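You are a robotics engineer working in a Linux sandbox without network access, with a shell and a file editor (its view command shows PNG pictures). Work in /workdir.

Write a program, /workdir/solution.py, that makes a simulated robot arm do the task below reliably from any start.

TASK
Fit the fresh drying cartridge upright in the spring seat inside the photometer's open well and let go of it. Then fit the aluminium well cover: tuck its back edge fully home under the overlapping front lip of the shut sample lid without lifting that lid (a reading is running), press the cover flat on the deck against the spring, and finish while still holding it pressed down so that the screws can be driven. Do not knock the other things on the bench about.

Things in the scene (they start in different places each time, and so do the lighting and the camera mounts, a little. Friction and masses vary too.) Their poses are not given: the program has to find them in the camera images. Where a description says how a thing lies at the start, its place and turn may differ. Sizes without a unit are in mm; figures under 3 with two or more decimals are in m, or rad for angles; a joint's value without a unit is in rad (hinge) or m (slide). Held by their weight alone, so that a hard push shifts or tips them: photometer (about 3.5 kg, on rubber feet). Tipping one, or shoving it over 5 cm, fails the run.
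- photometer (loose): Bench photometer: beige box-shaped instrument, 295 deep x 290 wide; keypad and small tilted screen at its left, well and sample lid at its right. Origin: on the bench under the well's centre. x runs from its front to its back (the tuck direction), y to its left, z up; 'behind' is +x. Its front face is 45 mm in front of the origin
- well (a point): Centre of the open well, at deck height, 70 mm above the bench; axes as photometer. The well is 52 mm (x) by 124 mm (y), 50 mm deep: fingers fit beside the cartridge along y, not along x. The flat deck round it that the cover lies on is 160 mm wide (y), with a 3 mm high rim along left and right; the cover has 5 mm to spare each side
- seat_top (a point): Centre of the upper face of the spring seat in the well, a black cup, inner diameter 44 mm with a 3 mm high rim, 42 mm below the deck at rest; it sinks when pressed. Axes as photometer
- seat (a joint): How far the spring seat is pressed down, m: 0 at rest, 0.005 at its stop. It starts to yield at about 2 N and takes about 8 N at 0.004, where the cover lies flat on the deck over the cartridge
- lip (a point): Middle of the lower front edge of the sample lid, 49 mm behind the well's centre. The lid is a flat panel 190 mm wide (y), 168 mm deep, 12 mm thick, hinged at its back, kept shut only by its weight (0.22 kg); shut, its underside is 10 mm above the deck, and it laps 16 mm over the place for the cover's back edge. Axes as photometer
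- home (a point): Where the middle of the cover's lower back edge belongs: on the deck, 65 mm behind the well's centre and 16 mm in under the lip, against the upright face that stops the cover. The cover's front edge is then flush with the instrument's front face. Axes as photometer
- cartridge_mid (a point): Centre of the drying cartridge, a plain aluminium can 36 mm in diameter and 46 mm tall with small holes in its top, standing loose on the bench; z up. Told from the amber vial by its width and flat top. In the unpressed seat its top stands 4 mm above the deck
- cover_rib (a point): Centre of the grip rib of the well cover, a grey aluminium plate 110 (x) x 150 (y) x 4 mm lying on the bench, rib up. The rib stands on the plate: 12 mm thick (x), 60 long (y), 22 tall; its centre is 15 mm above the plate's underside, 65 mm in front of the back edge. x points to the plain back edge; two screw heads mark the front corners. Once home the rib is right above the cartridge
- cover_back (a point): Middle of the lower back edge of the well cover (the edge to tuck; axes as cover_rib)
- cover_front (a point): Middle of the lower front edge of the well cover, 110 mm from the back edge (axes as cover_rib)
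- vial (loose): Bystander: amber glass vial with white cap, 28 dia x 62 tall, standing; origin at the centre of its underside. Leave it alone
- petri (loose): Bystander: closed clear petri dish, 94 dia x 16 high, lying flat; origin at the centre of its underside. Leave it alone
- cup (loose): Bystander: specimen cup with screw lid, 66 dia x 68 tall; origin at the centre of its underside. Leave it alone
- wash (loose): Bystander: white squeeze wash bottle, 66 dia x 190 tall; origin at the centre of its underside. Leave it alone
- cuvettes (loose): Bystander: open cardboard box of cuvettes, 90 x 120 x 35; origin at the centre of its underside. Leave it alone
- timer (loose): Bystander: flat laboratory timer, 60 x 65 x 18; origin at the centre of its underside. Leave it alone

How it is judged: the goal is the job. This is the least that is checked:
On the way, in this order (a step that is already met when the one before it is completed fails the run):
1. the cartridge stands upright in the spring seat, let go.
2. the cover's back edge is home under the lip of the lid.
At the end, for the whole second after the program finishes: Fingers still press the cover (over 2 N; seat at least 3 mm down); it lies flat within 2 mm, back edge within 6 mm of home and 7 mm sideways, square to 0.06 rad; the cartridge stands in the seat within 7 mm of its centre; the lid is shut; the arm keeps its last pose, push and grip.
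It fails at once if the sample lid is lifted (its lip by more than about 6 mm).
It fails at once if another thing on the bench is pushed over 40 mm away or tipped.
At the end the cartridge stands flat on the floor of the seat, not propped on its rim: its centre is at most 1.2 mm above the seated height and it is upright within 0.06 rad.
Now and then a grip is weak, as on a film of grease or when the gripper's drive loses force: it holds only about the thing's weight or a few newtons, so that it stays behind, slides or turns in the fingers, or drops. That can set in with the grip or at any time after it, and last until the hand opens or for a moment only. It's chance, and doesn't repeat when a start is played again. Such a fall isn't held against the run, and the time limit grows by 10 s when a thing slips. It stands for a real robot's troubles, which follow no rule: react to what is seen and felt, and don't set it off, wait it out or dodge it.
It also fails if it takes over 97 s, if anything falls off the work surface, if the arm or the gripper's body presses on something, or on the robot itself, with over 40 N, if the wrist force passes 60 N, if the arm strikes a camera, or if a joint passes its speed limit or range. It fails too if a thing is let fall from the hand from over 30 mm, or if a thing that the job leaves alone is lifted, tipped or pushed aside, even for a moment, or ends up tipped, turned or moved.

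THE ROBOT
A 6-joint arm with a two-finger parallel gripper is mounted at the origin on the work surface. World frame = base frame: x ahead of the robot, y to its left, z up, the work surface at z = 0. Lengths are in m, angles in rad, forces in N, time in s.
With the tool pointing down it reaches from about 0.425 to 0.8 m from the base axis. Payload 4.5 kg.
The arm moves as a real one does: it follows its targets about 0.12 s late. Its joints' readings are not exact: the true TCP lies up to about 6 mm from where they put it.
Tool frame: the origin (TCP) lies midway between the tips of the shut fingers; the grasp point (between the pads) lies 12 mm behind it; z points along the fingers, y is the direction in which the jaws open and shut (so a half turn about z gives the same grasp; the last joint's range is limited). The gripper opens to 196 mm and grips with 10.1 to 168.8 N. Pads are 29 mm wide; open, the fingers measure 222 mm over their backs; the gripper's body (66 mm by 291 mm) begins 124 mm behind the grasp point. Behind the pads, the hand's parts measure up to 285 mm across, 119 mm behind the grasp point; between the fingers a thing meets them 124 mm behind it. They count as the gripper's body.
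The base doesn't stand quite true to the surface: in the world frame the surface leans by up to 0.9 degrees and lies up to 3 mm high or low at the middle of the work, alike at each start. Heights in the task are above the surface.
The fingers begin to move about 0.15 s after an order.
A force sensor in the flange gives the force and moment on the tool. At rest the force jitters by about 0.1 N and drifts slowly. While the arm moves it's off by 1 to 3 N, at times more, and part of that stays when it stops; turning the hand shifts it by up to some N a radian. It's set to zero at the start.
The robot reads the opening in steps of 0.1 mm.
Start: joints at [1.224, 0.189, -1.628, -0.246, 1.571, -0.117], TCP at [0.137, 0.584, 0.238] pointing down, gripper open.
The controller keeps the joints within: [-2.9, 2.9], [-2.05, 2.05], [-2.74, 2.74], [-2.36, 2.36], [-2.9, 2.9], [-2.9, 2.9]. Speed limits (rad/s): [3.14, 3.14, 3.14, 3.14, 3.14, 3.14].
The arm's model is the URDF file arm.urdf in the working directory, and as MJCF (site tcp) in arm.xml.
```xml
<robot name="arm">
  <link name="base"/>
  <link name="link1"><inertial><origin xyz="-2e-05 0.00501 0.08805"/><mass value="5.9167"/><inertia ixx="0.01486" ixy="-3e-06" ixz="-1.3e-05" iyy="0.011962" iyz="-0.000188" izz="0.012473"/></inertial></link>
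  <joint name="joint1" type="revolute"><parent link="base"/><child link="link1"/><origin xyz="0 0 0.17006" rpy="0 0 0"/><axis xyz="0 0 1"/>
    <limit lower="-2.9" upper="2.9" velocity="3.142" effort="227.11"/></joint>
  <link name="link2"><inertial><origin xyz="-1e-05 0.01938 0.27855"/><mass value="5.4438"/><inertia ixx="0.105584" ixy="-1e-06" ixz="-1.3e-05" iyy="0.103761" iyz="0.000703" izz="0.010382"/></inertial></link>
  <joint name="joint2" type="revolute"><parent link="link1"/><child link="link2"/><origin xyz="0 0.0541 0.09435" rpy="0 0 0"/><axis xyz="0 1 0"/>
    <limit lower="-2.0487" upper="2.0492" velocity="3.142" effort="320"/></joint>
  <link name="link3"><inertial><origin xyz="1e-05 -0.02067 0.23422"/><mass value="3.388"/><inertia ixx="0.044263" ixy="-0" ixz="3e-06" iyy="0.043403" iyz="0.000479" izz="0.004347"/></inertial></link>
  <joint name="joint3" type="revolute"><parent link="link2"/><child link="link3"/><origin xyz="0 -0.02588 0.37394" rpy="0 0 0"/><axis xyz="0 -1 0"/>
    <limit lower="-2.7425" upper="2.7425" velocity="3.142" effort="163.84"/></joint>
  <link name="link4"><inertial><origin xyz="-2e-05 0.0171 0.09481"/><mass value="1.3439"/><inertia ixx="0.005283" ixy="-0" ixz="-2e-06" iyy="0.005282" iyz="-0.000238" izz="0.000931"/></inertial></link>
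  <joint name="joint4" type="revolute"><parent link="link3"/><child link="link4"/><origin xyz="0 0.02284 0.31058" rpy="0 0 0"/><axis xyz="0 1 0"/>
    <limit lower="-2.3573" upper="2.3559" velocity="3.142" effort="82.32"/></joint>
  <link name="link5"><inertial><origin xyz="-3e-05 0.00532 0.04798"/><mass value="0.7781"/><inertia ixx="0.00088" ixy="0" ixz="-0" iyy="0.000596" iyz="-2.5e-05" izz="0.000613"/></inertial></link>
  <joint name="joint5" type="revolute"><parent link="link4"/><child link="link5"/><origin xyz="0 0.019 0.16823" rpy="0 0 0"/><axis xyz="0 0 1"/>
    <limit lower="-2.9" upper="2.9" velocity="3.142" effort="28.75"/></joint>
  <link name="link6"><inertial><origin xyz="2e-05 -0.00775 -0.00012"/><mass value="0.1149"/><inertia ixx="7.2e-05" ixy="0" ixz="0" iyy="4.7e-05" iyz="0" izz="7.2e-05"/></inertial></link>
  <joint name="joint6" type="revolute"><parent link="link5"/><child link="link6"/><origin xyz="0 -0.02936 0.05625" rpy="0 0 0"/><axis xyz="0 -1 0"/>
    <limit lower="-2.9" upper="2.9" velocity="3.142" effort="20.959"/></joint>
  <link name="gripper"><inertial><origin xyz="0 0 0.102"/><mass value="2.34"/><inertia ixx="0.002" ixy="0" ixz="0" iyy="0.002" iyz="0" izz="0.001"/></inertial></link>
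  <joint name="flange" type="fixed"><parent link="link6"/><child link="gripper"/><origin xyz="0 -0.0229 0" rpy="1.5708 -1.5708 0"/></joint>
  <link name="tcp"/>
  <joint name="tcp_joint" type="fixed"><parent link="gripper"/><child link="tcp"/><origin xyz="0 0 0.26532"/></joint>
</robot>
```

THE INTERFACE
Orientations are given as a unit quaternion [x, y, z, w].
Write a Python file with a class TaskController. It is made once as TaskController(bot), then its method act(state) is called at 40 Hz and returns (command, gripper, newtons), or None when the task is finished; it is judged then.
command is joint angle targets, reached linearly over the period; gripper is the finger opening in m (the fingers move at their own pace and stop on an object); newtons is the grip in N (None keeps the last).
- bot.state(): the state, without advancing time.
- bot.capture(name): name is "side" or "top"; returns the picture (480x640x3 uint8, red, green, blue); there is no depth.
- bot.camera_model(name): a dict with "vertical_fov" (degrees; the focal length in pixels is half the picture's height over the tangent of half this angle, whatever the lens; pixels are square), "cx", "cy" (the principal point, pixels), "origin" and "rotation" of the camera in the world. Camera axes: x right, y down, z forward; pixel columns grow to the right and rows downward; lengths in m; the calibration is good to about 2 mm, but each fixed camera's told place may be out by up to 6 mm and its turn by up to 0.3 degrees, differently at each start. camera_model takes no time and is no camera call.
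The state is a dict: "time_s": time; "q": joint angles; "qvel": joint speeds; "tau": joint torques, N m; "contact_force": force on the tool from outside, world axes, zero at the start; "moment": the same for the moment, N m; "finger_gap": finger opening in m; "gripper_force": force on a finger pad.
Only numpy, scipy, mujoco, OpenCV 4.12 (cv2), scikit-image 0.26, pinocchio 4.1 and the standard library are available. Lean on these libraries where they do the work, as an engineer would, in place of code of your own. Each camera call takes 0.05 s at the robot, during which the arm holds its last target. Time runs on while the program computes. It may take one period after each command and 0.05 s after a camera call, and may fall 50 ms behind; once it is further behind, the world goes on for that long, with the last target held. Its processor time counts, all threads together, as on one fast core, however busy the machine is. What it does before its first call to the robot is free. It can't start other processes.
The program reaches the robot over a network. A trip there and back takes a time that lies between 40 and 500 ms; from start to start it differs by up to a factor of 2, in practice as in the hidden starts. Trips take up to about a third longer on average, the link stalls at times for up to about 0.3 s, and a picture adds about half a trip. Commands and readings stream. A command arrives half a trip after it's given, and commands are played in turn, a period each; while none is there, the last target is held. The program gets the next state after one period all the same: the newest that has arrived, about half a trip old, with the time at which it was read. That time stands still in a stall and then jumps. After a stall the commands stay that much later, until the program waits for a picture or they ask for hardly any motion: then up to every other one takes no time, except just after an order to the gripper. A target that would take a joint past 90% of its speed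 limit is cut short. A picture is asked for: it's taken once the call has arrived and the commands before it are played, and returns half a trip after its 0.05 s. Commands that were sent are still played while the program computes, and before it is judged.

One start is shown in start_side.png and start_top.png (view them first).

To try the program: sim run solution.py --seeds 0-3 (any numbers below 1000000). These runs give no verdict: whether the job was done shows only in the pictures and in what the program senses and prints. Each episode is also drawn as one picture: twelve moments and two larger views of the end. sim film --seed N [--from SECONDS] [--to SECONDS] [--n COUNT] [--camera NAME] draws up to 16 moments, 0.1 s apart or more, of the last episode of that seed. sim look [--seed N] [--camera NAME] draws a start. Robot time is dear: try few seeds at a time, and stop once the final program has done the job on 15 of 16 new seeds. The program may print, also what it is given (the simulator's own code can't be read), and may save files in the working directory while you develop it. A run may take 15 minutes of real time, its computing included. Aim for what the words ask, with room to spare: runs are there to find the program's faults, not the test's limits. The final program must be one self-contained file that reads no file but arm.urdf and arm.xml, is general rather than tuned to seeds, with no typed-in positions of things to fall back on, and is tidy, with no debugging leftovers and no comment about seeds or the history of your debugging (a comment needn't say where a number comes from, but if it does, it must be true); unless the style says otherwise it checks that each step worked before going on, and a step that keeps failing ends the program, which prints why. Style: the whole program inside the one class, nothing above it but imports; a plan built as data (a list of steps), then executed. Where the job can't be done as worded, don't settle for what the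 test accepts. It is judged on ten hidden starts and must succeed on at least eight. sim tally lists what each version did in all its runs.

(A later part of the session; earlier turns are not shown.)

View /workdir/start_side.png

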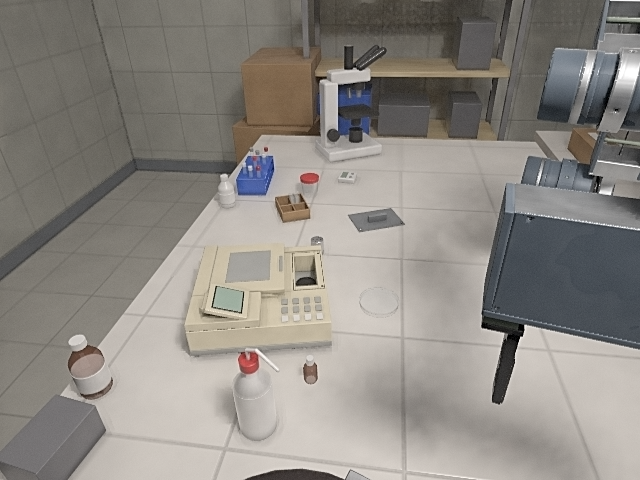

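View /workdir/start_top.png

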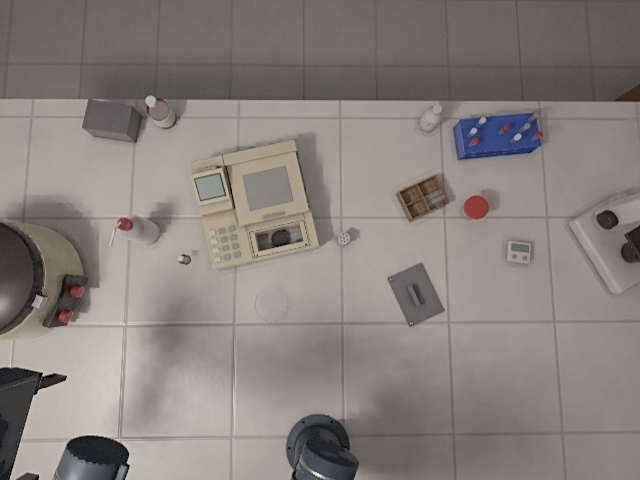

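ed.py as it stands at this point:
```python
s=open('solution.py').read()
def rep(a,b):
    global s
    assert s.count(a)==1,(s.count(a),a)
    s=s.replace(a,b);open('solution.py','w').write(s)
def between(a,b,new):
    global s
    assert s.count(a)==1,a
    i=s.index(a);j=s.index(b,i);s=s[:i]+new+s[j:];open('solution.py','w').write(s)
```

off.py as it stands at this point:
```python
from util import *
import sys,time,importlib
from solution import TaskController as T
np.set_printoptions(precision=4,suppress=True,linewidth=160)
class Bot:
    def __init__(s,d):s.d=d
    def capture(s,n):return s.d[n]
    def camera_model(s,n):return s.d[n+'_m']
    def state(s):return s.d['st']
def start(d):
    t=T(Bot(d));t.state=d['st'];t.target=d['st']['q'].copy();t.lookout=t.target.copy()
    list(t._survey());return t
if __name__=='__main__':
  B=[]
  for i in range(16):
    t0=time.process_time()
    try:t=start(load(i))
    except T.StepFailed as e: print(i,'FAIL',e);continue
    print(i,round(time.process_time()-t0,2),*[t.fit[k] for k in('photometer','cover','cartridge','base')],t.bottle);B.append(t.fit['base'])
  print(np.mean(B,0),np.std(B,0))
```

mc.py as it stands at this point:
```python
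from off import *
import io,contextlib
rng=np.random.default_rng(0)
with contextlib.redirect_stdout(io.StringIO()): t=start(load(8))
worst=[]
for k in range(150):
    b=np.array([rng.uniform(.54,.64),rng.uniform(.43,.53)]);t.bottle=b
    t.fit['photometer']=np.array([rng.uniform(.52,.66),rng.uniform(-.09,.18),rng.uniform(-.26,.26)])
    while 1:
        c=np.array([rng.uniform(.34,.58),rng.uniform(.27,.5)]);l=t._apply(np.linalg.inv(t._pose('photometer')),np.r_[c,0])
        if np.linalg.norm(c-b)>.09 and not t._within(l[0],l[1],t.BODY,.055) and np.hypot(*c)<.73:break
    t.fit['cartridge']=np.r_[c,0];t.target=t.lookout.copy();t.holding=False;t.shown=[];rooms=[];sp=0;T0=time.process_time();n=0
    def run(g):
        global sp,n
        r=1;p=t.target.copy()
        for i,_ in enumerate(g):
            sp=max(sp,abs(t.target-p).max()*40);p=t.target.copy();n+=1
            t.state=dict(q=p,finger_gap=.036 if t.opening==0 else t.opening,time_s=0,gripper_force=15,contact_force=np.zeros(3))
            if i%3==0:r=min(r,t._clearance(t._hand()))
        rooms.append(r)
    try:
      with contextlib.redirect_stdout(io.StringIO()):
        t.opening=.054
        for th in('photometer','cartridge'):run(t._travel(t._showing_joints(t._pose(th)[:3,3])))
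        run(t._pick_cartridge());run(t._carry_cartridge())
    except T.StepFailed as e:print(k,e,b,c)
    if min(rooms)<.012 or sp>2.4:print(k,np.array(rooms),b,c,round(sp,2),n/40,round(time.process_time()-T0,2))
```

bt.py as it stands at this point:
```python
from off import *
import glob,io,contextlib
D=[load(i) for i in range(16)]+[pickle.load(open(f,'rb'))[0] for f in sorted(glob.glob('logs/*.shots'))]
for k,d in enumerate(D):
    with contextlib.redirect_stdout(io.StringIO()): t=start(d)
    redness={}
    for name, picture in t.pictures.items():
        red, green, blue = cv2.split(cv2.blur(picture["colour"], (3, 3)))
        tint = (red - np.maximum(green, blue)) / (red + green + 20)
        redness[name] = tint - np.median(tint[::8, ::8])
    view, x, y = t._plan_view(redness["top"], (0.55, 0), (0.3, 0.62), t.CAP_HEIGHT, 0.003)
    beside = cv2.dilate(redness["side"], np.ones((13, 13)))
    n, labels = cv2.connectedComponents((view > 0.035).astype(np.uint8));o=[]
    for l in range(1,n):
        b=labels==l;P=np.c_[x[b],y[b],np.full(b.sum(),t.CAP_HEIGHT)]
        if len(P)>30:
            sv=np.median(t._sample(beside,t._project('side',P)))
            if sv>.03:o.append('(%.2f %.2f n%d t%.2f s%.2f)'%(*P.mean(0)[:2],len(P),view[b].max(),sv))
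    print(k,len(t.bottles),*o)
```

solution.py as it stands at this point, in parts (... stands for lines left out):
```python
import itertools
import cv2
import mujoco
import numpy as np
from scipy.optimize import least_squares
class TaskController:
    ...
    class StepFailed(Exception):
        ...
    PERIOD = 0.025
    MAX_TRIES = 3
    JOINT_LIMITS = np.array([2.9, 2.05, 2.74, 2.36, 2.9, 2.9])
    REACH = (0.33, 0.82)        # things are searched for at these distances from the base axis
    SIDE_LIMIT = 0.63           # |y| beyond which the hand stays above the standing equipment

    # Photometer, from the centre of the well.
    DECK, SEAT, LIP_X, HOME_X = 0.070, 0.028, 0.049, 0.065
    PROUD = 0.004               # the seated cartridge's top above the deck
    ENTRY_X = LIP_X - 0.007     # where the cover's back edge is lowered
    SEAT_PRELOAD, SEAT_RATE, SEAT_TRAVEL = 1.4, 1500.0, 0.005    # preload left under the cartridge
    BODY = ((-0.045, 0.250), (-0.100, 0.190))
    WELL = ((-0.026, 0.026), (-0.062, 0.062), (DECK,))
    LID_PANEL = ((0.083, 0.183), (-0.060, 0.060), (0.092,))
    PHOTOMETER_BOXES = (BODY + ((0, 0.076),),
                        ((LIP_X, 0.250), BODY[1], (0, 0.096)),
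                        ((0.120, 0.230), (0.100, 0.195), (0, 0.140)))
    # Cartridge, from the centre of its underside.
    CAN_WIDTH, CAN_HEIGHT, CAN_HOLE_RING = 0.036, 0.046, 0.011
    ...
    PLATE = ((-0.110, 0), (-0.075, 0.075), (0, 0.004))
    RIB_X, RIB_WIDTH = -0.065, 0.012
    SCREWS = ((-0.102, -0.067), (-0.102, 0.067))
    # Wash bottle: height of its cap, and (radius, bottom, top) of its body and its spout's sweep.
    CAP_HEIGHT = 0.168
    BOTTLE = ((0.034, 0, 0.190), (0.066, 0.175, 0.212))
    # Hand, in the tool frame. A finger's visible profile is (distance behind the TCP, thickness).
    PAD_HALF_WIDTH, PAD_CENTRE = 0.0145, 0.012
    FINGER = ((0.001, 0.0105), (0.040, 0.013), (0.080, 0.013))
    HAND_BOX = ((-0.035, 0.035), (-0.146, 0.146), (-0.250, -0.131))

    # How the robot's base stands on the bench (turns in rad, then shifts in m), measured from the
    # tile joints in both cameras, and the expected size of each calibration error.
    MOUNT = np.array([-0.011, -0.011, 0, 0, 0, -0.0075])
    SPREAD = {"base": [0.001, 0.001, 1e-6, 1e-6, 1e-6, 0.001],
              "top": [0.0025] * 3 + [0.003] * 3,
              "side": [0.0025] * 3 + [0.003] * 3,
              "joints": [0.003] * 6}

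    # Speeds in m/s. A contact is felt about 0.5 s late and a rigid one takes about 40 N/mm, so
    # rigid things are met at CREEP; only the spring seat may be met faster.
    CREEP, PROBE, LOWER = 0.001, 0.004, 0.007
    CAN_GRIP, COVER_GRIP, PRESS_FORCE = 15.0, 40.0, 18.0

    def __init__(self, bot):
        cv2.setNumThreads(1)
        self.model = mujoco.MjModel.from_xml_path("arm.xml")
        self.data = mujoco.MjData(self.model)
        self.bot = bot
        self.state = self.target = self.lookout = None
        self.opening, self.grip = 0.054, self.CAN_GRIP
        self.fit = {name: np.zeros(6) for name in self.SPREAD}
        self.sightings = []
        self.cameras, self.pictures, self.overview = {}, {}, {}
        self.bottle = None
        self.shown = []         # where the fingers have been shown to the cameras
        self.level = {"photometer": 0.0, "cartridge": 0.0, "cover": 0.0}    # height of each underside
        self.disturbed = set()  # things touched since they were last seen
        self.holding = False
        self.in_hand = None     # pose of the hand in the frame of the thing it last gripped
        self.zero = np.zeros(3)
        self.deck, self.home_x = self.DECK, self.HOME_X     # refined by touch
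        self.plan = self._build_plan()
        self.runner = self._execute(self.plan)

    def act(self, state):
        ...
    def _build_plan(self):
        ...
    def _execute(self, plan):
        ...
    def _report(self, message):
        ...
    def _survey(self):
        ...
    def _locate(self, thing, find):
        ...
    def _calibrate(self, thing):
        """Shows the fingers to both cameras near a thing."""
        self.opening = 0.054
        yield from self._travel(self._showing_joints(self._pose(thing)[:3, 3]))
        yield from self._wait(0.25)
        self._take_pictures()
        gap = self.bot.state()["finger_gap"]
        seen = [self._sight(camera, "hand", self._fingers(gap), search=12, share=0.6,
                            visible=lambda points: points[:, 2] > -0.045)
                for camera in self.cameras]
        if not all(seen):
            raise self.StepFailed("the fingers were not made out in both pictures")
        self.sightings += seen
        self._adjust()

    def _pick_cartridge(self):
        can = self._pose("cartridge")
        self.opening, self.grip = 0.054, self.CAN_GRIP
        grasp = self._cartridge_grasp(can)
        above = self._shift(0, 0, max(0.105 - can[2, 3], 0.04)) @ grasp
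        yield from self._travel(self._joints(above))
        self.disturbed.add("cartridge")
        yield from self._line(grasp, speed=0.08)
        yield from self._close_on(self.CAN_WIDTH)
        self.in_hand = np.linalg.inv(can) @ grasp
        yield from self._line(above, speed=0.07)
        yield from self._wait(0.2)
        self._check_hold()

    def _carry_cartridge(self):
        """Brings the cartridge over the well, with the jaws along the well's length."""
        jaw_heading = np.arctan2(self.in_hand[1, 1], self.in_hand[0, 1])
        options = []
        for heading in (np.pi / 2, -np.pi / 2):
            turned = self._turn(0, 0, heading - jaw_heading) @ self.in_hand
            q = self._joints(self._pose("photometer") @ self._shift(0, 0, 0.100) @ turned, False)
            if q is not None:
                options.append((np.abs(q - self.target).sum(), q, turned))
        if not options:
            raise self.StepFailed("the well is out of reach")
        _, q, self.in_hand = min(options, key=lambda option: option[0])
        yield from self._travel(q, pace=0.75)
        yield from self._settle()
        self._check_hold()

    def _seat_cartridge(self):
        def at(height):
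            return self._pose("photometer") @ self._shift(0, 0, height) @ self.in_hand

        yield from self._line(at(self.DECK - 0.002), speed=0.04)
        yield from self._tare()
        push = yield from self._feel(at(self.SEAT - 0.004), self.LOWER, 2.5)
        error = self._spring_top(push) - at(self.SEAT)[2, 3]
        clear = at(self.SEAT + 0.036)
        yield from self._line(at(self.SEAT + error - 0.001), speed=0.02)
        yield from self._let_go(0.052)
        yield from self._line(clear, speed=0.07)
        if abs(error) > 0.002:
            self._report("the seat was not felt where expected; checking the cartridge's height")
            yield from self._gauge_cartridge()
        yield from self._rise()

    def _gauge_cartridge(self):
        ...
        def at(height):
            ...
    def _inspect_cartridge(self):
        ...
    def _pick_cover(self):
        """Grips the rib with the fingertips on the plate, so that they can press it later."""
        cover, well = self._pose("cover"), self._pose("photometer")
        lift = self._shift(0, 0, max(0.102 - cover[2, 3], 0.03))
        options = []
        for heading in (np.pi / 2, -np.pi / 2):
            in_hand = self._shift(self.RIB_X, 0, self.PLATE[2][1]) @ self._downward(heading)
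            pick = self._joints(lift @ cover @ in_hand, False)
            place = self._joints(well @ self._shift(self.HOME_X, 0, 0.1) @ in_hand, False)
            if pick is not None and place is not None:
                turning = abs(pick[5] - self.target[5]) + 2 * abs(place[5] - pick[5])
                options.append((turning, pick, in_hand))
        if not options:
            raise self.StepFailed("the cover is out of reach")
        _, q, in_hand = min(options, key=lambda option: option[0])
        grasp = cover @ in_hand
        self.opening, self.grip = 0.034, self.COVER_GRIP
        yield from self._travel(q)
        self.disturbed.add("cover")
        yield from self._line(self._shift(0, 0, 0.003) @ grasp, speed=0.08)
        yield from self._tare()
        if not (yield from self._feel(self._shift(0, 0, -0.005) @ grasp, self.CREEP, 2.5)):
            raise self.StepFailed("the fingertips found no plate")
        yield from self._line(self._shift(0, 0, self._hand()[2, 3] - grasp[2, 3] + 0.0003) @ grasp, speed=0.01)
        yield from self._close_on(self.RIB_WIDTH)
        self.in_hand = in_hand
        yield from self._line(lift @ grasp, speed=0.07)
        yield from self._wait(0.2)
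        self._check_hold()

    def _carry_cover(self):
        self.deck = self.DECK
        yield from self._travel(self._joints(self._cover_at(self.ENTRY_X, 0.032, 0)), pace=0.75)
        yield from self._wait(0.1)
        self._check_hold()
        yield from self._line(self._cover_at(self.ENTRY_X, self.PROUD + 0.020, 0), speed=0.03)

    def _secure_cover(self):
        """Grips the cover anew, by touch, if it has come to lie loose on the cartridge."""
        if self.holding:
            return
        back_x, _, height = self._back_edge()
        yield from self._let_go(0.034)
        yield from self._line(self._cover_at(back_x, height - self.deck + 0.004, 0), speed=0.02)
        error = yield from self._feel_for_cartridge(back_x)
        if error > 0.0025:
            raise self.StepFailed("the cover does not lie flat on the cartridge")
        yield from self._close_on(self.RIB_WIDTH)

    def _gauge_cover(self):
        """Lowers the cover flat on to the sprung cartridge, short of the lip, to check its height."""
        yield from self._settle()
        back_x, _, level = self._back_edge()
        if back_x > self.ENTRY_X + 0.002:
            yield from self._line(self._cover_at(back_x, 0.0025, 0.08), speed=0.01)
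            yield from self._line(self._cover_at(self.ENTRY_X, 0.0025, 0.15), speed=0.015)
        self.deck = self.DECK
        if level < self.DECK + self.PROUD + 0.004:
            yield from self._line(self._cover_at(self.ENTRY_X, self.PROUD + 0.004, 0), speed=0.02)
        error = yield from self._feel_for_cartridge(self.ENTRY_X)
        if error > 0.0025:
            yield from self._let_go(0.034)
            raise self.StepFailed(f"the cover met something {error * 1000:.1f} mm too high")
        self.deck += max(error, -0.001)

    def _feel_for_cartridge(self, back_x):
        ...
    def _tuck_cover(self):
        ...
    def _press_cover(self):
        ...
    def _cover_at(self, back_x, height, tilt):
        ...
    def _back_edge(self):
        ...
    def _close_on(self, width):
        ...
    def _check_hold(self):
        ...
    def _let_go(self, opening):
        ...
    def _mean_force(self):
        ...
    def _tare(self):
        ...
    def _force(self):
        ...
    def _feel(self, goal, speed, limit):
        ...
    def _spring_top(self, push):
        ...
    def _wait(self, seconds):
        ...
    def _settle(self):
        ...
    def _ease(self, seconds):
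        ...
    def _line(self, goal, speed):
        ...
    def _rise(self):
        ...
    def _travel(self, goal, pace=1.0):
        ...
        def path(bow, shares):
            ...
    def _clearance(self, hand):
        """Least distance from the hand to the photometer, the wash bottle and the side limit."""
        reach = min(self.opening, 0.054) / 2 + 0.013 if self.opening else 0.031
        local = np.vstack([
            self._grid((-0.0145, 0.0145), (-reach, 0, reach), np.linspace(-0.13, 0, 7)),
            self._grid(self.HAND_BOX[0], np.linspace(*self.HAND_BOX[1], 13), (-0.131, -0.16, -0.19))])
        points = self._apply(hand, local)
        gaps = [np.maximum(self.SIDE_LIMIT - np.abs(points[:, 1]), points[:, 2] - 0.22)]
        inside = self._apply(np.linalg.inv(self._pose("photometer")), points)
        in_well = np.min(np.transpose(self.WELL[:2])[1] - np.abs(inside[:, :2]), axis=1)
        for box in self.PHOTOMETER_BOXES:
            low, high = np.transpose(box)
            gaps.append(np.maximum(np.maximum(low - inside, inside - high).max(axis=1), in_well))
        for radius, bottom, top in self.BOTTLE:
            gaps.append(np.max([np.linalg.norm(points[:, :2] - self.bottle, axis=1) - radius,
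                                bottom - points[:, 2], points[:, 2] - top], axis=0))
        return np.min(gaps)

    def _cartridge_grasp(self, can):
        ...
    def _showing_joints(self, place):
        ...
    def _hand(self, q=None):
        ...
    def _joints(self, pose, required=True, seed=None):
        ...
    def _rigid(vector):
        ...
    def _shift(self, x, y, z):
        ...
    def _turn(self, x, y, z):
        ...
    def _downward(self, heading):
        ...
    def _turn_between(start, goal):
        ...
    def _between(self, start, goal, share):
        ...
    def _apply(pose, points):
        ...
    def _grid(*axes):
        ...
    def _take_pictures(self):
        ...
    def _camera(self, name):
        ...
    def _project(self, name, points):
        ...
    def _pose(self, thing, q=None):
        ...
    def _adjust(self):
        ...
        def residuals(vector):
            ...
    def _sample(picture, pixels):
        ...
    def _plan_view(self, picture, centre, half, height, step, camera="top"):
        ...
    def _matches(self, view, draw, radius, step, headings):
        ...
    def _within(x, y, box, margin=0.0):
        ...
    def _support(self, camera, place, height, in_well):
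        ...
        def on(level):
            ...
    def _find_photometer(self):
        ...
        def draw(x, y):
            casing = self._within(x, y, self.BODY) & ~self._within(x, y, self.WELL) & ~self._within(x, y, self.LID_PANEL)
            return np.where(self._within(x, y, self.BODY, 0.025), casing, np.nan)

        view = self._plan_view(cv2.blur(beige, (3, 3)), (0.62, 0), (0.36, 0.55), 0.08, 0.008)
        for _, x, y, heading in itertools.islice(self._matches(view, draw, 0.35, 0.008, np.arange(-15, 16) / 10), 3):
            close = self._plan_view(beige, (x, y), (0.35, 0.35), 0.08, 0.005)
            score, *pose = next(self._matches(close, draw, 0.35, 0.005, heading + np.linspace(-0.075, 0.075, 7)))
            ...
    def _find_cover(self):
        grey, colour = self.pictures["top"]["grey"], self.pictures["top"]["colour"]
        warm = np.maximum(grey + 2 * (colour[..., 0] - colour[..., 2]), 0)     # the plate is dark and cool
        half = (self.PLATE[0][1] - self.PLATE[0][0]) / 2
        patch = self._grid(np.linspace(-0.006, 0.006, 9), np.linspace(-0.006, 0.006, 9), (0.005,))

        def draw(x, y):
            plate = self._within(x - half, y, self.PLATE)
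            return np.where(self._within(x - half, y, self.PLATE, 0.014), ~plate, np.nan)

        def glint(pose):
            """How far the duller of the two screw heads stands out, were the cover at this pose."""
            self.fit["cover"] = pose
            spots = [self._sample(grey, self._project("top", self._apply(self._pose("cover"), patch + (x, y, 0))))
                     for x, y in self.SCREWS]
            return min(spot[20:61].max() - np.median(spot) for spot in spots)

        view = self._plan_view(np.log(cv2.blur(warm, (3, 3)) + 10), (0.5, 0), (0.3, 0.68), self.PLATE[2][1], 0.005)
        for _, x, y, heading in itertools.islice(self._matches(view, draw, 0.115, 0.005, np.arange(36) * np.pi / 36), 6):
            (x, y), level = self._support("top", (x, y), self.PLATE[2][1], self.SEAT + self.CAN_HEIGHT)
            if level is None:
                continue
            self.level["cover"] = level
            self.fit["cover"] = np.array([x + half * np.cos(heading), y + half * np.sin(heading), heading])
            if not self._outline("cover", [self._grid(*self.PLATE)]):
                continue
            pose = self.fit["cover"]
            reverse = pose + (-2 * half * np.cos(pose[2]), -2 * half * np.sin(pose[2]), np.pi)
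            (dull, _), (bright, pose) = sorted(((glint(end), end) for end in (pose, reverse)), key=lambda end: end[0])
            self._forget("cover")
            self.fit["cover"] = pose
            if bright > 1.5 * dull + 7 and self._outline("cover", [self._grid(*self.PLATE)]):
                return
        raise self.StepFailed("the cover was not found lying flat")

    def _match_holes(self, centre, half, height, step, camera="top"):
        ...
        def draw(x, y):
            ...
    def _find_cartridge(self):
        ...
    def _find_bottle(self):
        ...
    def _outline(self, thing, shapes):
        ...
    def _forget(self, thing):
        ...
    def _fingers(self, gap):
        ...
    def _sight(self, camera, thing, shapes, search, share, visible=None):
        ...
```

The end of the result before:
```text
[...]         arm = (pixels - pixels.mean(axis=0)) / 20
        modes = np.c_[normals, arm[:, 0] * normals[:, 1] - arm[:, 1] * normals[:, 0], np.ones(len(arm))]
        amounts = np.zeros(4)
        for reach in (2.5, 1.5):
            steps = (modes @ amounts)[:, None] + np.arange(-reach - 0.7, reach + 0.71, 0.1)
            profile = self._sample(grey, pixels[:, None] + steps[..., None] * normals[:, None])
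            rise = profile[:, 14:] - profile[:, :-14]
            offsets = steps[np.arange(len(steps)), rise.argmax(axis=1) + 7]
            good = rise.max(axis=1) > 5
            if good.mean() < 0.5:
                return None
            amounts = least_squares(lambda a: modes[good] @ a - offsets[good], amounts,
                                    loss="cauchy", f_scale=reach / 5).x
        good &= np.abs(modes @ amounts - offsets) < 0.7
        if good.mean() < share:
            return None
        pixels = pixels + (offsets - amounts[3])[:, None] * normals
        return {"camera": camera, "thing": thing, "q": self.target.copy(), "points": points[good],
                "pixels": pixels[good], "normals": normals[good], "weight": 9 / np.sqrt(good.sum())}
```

```bash
cd /workdir; python - <<'E'
from ed import *
rep("max(0.102 - cover[2, 3], 0.03)","max(0.112 - cover[2, 3], 0.03)")
rep("self._cover_at(self.ENTRY_X, 0.032, 0)","self._cover_at(self.ENTRY_X, 0.040, 0)")
between("        reach = min(self.opening","        points = self._apply(hand, local)","        local = self.hand_points\n")
rep('''        local = self.hand_points
        points = self._apply(hand, local)''','''        points = self._apply(hand, self.hand_points)''')
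rep('''        self.bot = bot
''','''        backs = self.OPEN / 2 + self.FINGER[-1][1]
        self.hand_points = np.vstack([
            self._grid((-self.PAD_HALF_WIDTH, self.PAD_HALF_WIDTH), (-backs, 0, backs), np.linspace(-0.13, 0, 7)),
            self._grid(self.HAND_BOX[0], np.linspace(*self.HAND_BOX[1], 13), np.linspace(*self.HAND_BOX[2], 3))])
        self.bot = bot
''')
rep("(-0.250, -0.131))","(-0.190, -0.131))")
rep("    CAN_GRIP, COVER_GRIP","    OPEN, RIB_OPEN = 0.054, 0.034       # openings round the cartridge and round the rib\n    CAN_GRIP, COVER_GRIP")
s=open('solution.py').read()
s=s.replace("self.grip = 0.054,","self.grip = self.OPEN,").replace("self.opening = 0.054","self.opening = self.OPEN").replace("_let_go(0.052)","_let_go(self.OPEN)").replace("_let_go(0.034)","_let_go(self.RIB_OPEN)").replace("self.grip = 0.034,","self.grip = self.RIB_OPEN,")
s=s.replace("            score, *pose = next(","            _, *pose = next(")
s=s.replace('''            casing = self._within(x, y, self.BODY) & ~self._within(x, y, self.WELL) & ~self._within(x, y, self.LID_PANEL)
''','''            casing = self._within(x, y, self.BODY)
            casing &= ~self._within(x, y, self.WELL) & ~self._within(x, y, self.LID_PANEL)
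''')
s=s.replace('''        for _, x, y, heading in itertools.islice(self._matches(view, draw, 0.115, 0.005, np.arange(36) * np.pi / 36), 6):''','''        matches = self._matches(view, draw, 0.115, 0.005, np.arange(36) * np.pi / 36)
        for _, x, y, heading in itertools.islice(matches, 6):''')
s=s.replace("    SEAT_PRELOAD, SEAT_RATE, SEAT_TRAVEL = 1.4, 1500.0, 0.005    # preload left under the cartridge\n","    SEAT_PRELOAD = 1.4          # N; what the cartridge's weight leaves of the spring's preload\n    SEAT_RATE, SEAT_TRAVEL = 1500.0, 0.005\n")
open('solution.py','w').write(s)
E
sed -n 315,650p solution.py; awk 'length>120' solution.py
cat > al.py <<'E'
from off import *
import glob
D=[load(i) for i in range(16)]+[pickle.load(open(f,'rb'))[0] for f in sorted(glob.glob('logs/*.shots'))]
print(np.array([start(d).bottle for d in D]).T.round(2))
E
OMP_NUM_THREADS=1 python al.py & OMP_NUM_THREADS=1 python mc.py; wait
```

```text
        self.deck = self.DECK
        if level < self.DECK + self.PROUD + 0.004:
            yield from self._line(self._cover_at(self.ENTRY_X, self.PROUD + 0.004, 0), speed=0.02)
        error = yield from self._feel_for_cartridge(self.ENTRY_X)
        if error > 0.0025:
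            yield from self._let_go(self.RIB_OPEN)
            raise self.StepFailed(f"the cover met something {error * 1000:.1f} mm too high")
        self.deck += max(error, -0.001)

    def _feel_for_cartridge(self, back_x):
        """Goes down until the seat's spring is felt through the cover; returns how much too high that was."""
        yield from self._tare()
        push = 0.0
        for height, speed in ((self.PROUD + 0.003, self.LOWER), (0.0, self.PROBE)):
            goal = self._cover_at(back_x, height, 0)
            if not push and goal[2, 3] < self._hand(self.target)[2, 3] - 0.002:
                push = yield from self._feel(goal, speed, 2.5)
        if not push:
            raise self.StepFailed("the seat's spring was not felt through the cover")
        return self._spring_top(push) - self._cover_at(back_x, self.PROUD, 0)[2, 3]

    def _tuck_cover(self):
        """Slides the back edge in under the lip, the front raised clear of the cartridge."""
        yield from self._line(self._cover_at(self.ENTRY_X, 0.0025, 0.15), speed=0.015)
        yield from self._tare()
        push = yield from self._feel(self._cover_at(self.HOME_X - 0.003, 0.0025, 0.08), 0.010, 5.0)
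        if not push:
            yield from self._tare()
            push = yield from self._feel(self._cover_at(self.HOME_X + 0.005, 0.0025, 0.08), 1.5 * self.CREEP, 3.0)
        self.home_x = self._back_edge()[0]
        if not push:
            raise self.StepFailed("the back edge met no stop")
        if self.home_x < self.HOME_X - 0.0035:
            raise self.StepFailed(f"the back edge stuck {(self.HOME_X - self.home_x) * 1000:.0f} mm short of home")

    def _press_cover(self):
        """Lays the cover flat, then lowers it until the push is well over the spring's.

        The back edge is kept from bearing on the stop, where friction would hold it off the deck.
        """
        back_x, height, steady = self.home_x - 0.0009, 0.0012, 0
        yield from self._line(self._cover_at(back_x, 0.0025, 0.08), speed=0.01)
        yield from self._wait(0.2)
        yield from self._line(self._cover_at(back_x, height, 0), speed=0.005)
        while steady * self.PERIOD < 0.7:
            self._check_hold()
            force = self._force() @ self._pose("photometer")[:3, :3]
            lack, rubbing = self.PRESS_FORCE - force[2], max(0, -force[0] - 2.0)
            steady = steady + 1 if abs(lack) < 3 and rubbing < 2 else 0
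            height -= self.PERIOD * (0.7 * self.CREEP if lack > 7 else 4e-5 * lack)
            back_x -= self.PERIOD * 6e-5 * rubbing
            if height < -0.004 or back_x < self.home_x - 0.004:
                raise self.StepFailed("the cover did not come to rest on the deck")
            self.target = self._joints(self._cover_at(back_x, height, 0))
            yield
        error = self._back_edge()[2] - self.deck
        if error > 0.0015:
            raise self.StepFailed(f"the cover stands {error * 1000:.1f} mm off the deck")

    def _cover_at(self, back_x, height, tilt):
        """Hand pose that puts the cover's back edge `height` above the deck, front raised by `tilt`."""
        return (self._pose("photometer") @ self._shift(back_x, 0, self.deck + height)
                @ self._turn(0, tilt, 0) @ self.in_hand)

    def _back_edge(self):
        """Where the held cover's back edge is, in the photometer's frame."""
        return (np.linalg.inv(self._pose("photometer")) @ self._hand() @ np.linalg.inv(self.in_hand))[:3, 3]

    # ------------------------------------------------------------------ gripping and feeling

    def _close_on(self, width):
        """Shuts the fingers on something `width` wide; grips anew if the pads read too little force."""
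        opening = self.opening
        for _ in range(self.MAX_TRIES):
            yield from self._wait(0.1)
            self.opening, gaps = 0.0, []
            for _ in range(int(2.5 / self.PERIOD)):
                gaps.append(self.state["finger_gap"])
                if len(gaps) > 8 and gaps[-8] < opening - 0.008 and np.ptp(gaps[-8:]) < 0.0003:
                    break
                yield
            if abs(gaps[-1] - width) < 0.002 and self.state["gripper_force"] > 0.9 * self.grip:
                self.holding = True
                return
            yield from self._let_go(opening)
            if abs(gaps[-1] - width) >= 0.002:
                raise self.StepFailed(f"the fingers shut to {gaps[-1] * 1000:.0f} mm, not {width * 1000:.0f}")
            self._report("the grip was weak; gripping again")
        raise self.StepFailed("the grip stays weak")

    def _check_hold(self):
        if self.holding and self.state["finger_gap"] < 0.008:
            self.holding = False
            raise self.StepFailed("it slipped out of the fingers")

    def _let_go(self, opening):
        self.opening, self.holding = opening, False
        for _ in range(int(2.0 / self.PERIOD)):
            if self.state["finger_gap"] > opening - 0.006:
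                return
            yield
        raise self.StepFailed("the fingers did not open")

    def _mean_force(self):
        readings = []
        for _ in range(6):
            readings.append(self.state["contact_force"])
            yield
        return np.mean(readings, axis=0)

    def _tare(self):
        yield from self._settle()
        self.zero = yield from self._mean_force()

    def _force(self):
        return self.state["contact_force"] - self.zero

    def _feel(self, goal, speed, limit):
        """Moves straight at an even speed until opposed by `limit` newtons.

        Returns the opposing force once the arm has stopped, or 0 if the way was free.
        """
        start = self._hand(self.target)
        way = goal[:3, 3] - start[:3, 3]
        length = np.linalg.norm(way)
        count = max(1, int(length / speed / self.PERIOD))
        for i in range(1, count + int(0.45 / self.PERIOD)):
            self._check_hold()
            if -self._force() @ way / length > limit:
                yield from self._wait(0.5)
                push = -((yield from self._mean_force()) - self.zero) @ way / length
                if push > 0.8 * limit:
                    return push
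            self.target = self._joints(self._between(start, goal, min(1, i / count)))
            yield
        return 0.0

    def _spring_top(self, push):
        """The hand's height at which the seat's spring was met, from the push against it now."""
        return self._hand()[2, 3] + np.clip((push - self.SEAT_PRELOAD) / self.SEAT_RATE, 0, self.SEAT_TRAVEL)

    # ------------------------------------------------------------------ motion

    def _wait(self, seconds):
        for _ in range(round(seconds / self.PERIOD)):
            yield

    def _settle(self):
        for _ in range(int(1.5 / self.PERIOD)):
            if np.abs(self.state["q"] - self.target).max() < 3e-4:
                return
            yield

    def _ease(self, seconds):
        """Minimum-jerk progress from 0 to 1, one value a period."""
        u = np.linspace(0, 1, int(seconds / self.PERIOD) + 2)[1:]
        return u ** 3 * (10 - 15 * u + 6 * u * u)

    def _line(self, goal, speed):
        """Moves the hand straight, at `speed` on average."""
        start = self._hand(self.target)
        distance, turn = np.linalg.norm(goal[:3, 3] - start[:3, 3]), np.linalg.norm(self._turn_between(start, goal))
        for share in self._ease(max(0.3, distance / speed, turn / 0.3)):
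            self.target = self._joints(self._between(start, goal, share))
            yield

    def _rise(self):
        hand = self._hand(self.target)
        if hand[2, 3] < 0.12:
            yield from self._line(self._shift(0, 0, 0.125 - hand[2, 3]) @ hand, speed=0.1)

    def _travel(self, goal, pace=1.0):
        """Moves in joint space, bowing the path where that keeps the hand clearer of tall things."""
        start = self.target.copy()
        middle = (start + goal) / 2
        pose = self._hand(middle)
        inward = -pose[:3, 3] * (1, 1, 0) / np.linalg.norm(pose[:2, 3])

        def path(bow, shares):
            return [start + (goal - start) * s + bow * 4 * s * (1 - s) for s in shares]

        options = []
        for rise, pull in ((0, 0), (0.02, 0), (0, 0.06), (0.05, 0.06), (0, 0.12), (0.12, 0.06), (0.2, 0)):
            via = self._joints(self._shift(*(inward * pull + (0, 0, rise))) @ pose, False, middle)
            if via is not None:
                room = [self._clearance(self._hand(q)) for q in path(via - middle, np.linspace(0, 1, 15))]
                options.append((min(room), via - middle))
                if min(room) >= min(0.03, room[0], room[-1]) - 0.003:
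                    break
        bow = max(options, key=lambda option: option[0])[1]
        turn = (np.abs(goal - start) + 2 * np.abs(bow)).max()
        distance = np.linalg.norm(self._hand(goal)[:3, 3] - self._hand(start)[:3, 3])
        for self.target in path(bow, self._ease(max(0.7, turn / 1.2, distance / 0.4) / pace)):
            yield

    def _clearance(self, hand):
        """Least distance from the hand to the photometer, the wash bottle and the side limit."""
        points = self._apply(hand, self.hand_points)
        gaps = [np.maximum(self.SIDE_LIMIT - np.abs(points[:, 1]), points[:, 2] - 0.22)]
        inside = self._apply(np.linalg.inv(self._pose("photometer")), points)
        in_well = np.min(np.transpose(self.WELL[:2])[1] - np.abs(inside[:, :2]), axis=1)
        for box in self.PHOTOMETER_BOXES:
            low, high = np.transpose(box)
            gaps.append(np.maximum(np.maximum(low - inside, inside - high).max(axis=1), in_well))
        for radius, bottom, top in self.BOTTLE:
            gaps.append(np.max([np.linalg.norm(points[:, :2] - self.bottle, axis=1) - radius,
                                bottom - points[:, 2], points[:, 2] - top], axis=0))
        return np.min(gaps)

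    def _cartridge_grasp(self, can):
        """The grasp with room to spare that leans least and needs the least turning."""
        options, hand = [], self._hand(self.target)
        headings = self.fit["photometer"][2] + np.arange(24) * np.pi / 12
        for heading, lean in itertools.product(headings, np.linspace(-0.45, 0.45, 7)):
            grasp = (can @ self._shift(0, 0, 0.033 + 0.012 * abs(lean)) @ self._downward(heading)
                     @ self._turn(0, lean, 0) @ self._shift(0, 0, self.PAD_CENTRE))
            room = min(self._clearance(self._shift(0, 0, z) @ grasp) for z in (0, 0.04, 0.1))
            turning = np.linalg.norm(self._turn_between(hand, grasp))
            options.append((min(room, 0.025) - 0.015 * abs(lean) - 0.001 * turning, room, grasp))
        for _, room, grasp in sorted(options, key=lambda option: -option[0]):
            if room > 0 and self._joints(grasp, False) is not None:
                return grasp
        raise self.StepFailed("there is no room to grasp the cartridge")

    def _showing_joints(self, place):
        """A pose near `place` where both cameras see the fingers against a plain, light ground."""
        options = []
        for dx, dy in itertools.product(np.linspace(-0.15, 0.09, 9), np.linspace(-0.15, 0.15, 11)):
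            tip = np.array([place[0] + dx, place[1] + dy, 0.125])
            sight_line = tip - self._camera("top")[:3, 3]
            slant = np.arctan2(sight_line[1], -sight_line[2])
            roll = slant - 0.5 if slant > 0.18 else slant + 0.55
            pose = self._shift(*tip) @ self._turn(roll, 0, 0) @ self._downward(np.pi / 2)
            patch = self._apply(pose, self._grid((-0.02, 0, 0.02), np.linspace(-0.05, 0.05, 9), (-0.04, -0.015, 0.01)))
            shade = 0
            for camera, picture in self.overview.items():
                grey = self._sample(picture["grey"], self._project(camera, patch))
                shade += max(0, 0.85 - np.percentile(grey, 5) / np.median(picture["grey"][200:400, 200:450]))
            repeat = sum(np.linalg.norm(tip - other) < 0.06 for other in self.shown)
            options.append((np.hypot(dx, dy) + 0.5 * shade + 0.1 * repeat, pose))
        for _, pose in sorted(options, key=lambda option: option[0]):
            if np.hypot(*pose[:2, 3]) > 0.44 and self._clearance(pose) > 0.03:
                q = self._joints(pose, False)
                if q is not None:
                    self.shown.append(pose[:3, 3])
                    return q
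        raise self.StepFailed("there is no room to show the fingers to the cameras")

    # ------------------------------------------------------------------ kinematics

    def _hand(self, q=None):
        """Pose of the tool at the given joint readings (default: the newest)."""
        self.data.qpos[:] = (self.state["q"] if q is None else q) + self.fit["joints"]
        mujoco.mj_kinematics(self.model, self.data)
        pose = np.eye(4)
        pose[:3, :3], pose[:3, 3] = self.data.site_xmat[0].reshape(3, 3), self.data.site_xpos[0]
        return self._rigid(self.MOUNT + self.fit["base"]) @ pose

    def _joints(self, pose, required=True, seed=None):
        """Joint targets for a tool pose, by damped Newton steps."""
        q = (self.target if seed is None else seed).copy()
        jacobian = np.zeros((6, 6))
        for _ in range(60):
            now = self._hand(q)
            error = np.r_[pose[:3, 3] - now[:3, 3], self._turn_between(now, pose)]
            if np.abs(error).max() < 2e-6:
                q[5] = (q[5] + np.pi) % (2 * np.pi) - np.pi
                if np.all(np.abs(q) < self.JOINT_LIMITS - (0.02 if required else 0.12)):
                    return q
                break
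            mujoco.mj_comPos(self.model, self.data)
            mujoco.mj_jacSite(self.model, self.data, jacobian[:3], jacobian[3:], 0)
            step = np.linalg.solve(jacobian.T @ jacobian + 1e-5 * np.eye(6), jacobian.T @ error)
            q += step / max(1, np.abs(step).max() / 0.4)
        if required:
            raise self.StepFailed("a pose is out of the arm's reach")
        return None

    @staticmethod
    def _rigid(vector):
        """Pose from a rotation vector followed by a position."""
        pose = np.eye(4)
        pose[:3, :3], pose[:3, 3] = cv2.Rodrigues(np.array(vector[:3], float))[0], vector[3:]
        return pose

    def _shift(self, x, y, z):
        return self._rigid((0, 0, 0, x, y, z))

    def _turn(self, x, y, z):
        return self._rigid((x, y, z, 0, 0, 0))

    def _downward(self, heading):
        return self._turn(0, 0, heading) @ self._turn(np.pi, 0, 0)

    @staticmethod
    def _turn_between(start, goal):
        quaternion, vector = np.zeros(4), np.zeros(3)
        mujoco.mju_mat2Quat(quaternion, (goal[:3, :3] @ start[:3, :3].T).ravel())
        mujoco.mju_quat2Vel(vector, quaternion, 1)
        return vector

    def _between(self, start, goal, share):
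        pose = self._turn(*(share * self._turn_between(start, goal))) @ start
        pose[:3, 3] = start[:3, 3] + share * (goal[:3, 3] - start[:3, 3])
        return pose

    @staticmethod
    def _apply(pose, points):
        return points @ pose[:3, :3].T + pose[:3, 3]

    @staticmethod
    def _grid(*axes):
        return np.array(list(itertools.product(*axes)), float)

    # ------------------------------------------------------------------ cameras and the joint fit

    def _take_pictures(self):
        for name in ("top", "side"):
            colour = self.bot.capture(name).astype(np.float32)
            self.pictures[name] = {"colour": colour, "grey": cv2.cvtColor(colour, cv2.COLOR_RGB2GRAY)}
            if name not in self.cameras:
                told = self.bot.camera_model(name)
                rotation, pose = np.zeros(9), self._shift(*told["origin"])
                mujoco.mju_quat2Mat(rotation, np.roll(told["rotation"], 1))
                pose[:3, :3] = rotation.reshape(3, 3)
                focal = len(colour) / 2 / np.tan(np.radians(told["vertical_fov"]) / 2)
                self.cameras[name] = (pose, focal, np.array([told["cx"], told["cy"]]))

    def _camera(self, name):
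        return self._rigid(self.MOUNT + self.fit["base"]) @ self.cameras[name][0] @ self._rigid(self.fit[name])

    def _project(self, name, points):
        pose, (_, focal, centre) = self._camera(name), self.cameras[name]
        local = (points - pose[:3, 3]) @ pose[:3, :3]
        return centre + focal * local[..., :2] / local[..., 2:]

[[0.55 0.62 0.6  0.57 0.61 0.62 0.55 0.59 0.59 0.62 0.59 0.55 0.64 0.58 0.61 0.6  0.52 0.63 0.6  0.59 0.62 0.59 0.58 0.62 0.55 0.6  0.59 0.59 0.62 0.62 0.6
  0.61 0.58 0.62 0.57 0.64 0.59 0.58 0.59 0.55]
 [0.52 0.48 0.49 0.44 0.45 0.48 0.5  0.47 0.44 0.51 0.49 0.46 0.49 0.48 0.45 0.52 0.49 0.45 0.49 0.42 0.5  0.47 0.45 0.44 0.51 0.46 0.49 0.44 0.51 0.44 0.47
  0.48 0.43 0.44 0.44 0.44 0.44 0.5  0.5  0.45]]
```

```bash
cd /workdir; python - <<'E'
from ed import *
rep('''        bow = max(options, key=lambda option: option[0])[1]''','''        if not options:
            raise self.StepFailed("no path keeps the joints within their ranges")
        bow = max(options, key=lambda option: option[0])[1]''')
E
sim run solution.py --seeds 200-207 | grep -v -e ': done' -e printed
```

```text
seed 200: ran (63.84 s, 1.18 s of it while the program computed)
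  peaks (forces smoothed over 0.04 s; joint_speed as a share of its limit): {'wrist_N': 23.07, 'joint_speed': 0.7}
    Finished: the cover is held down with 18 N, its back edge 0.6 mm from the stop and 0.1 mm above the deck.
seed 201: ran (60.52 s, 1.41 s of it while the program computed)
  peaks (forces smoothed over 0.04 s; joint_speed as a share of its limit): {'wrist_N': 21.76, 'joint_speed': 0.71}
    Finished: the cover is held down with 18 N, its back edge 0.7 mm from the stop and -0.1 mm above the deck.
seed 202: ran (61.13 s, 1.48 s of it while the program computed)
  peaks (forces smoothed over 0.04 s; joint_speed as a share of its limit): {'wrist_N': 23.65, 'joint_speed': 0.7}
    Finished: the cover is held down with 18 N, its back edge 0.6 mm from the stop and 0.3 mm above the deck.
seed 203: ran (63.99 s, 1.05 s of it while the program computed)
  peaks (forces smoothed over 0.04 s; joint_speed as a share of its limit): {'wrist_N': 22.71, 'joint_speed': 0.7}
    Finished: the cover is held down with 19 N, its back edge 0.5 mm from the stop and 0.2 mm above the deck.
seed 204: ran (61.66 s, 1.24 s of it while the program computed)
  peaks (forces smoothed over 0.04 s; joint_speed as a share of its limit): {'wrist_N': 14.67, 'joint_speed': 0.71}
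    Finished: the cover is held down with 16 N, its back edge 0.6 mm from the stop and 0.3 mm above the deck.
seed 205: ran (66.8 s, 1.39 s of it while the program computed)
  peaks (forces smoothed over 0.04 s; joint_speed as a share of its limit): {'wrist_N': 11.56, 'joint_speed': 0.7}
     44.9 s  gauge cover: the cover met something 3.1 mm too high
     54.7 s  gauge cover: the cover met something 3.3 mm too high
     65.2 s  gauge cover: the cover met something 3.3 mm too high
    Giving up: 'gauge cover' failed 3 times (the cover met something 3.3 mm too high).
seed 206: ran (77.75 s, 1.22 s of it while the program computed)
  peaks (forces smoothed over 0.04 s; joint_speed as a share of its limit): {'wrist_N': 21.58, 'joint_speed': 0.7}
     47.2 s  gauge cover: the cover met something 5.1 mm too high
    Finished: the cover is held down with 19 N, its back edge 0.6 mm from the stop and -0.2 mm above the deck.
seed 207: ran (61.18 s, 1.27 s of it while the program computed)
  peaks (forces smoothed over 0.04 s; joint_speed as a share of its limit): {'wrist_N': 21.17, 'joint_speed': 0.7}
    Finished: the cover is held down with 17 N, its back edge 0.7 mm from the stop and 0.2 mm above the deck.
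seed 200 drawn, picture: /workdir/pics/film_50_200.png
seed 201 drawn, picture: /workdir/pics/film_50_201.png
seed 202 drawn, picture: /workdir/pics/film_50_202.png
seed 203 drawn, picture: /workdir/pics/film_50_203.png
seed 204 drawn, picture: /workdir/pics/film_50_204.png
seed 205 drawn, picture: /workdir/pics/film_50_205.png
seed 206 drawn, picture: /workdir/pics/film_50_206.png
seed 207 drawn, picture: /workdir/pics/film_50_207.png
8 run
```

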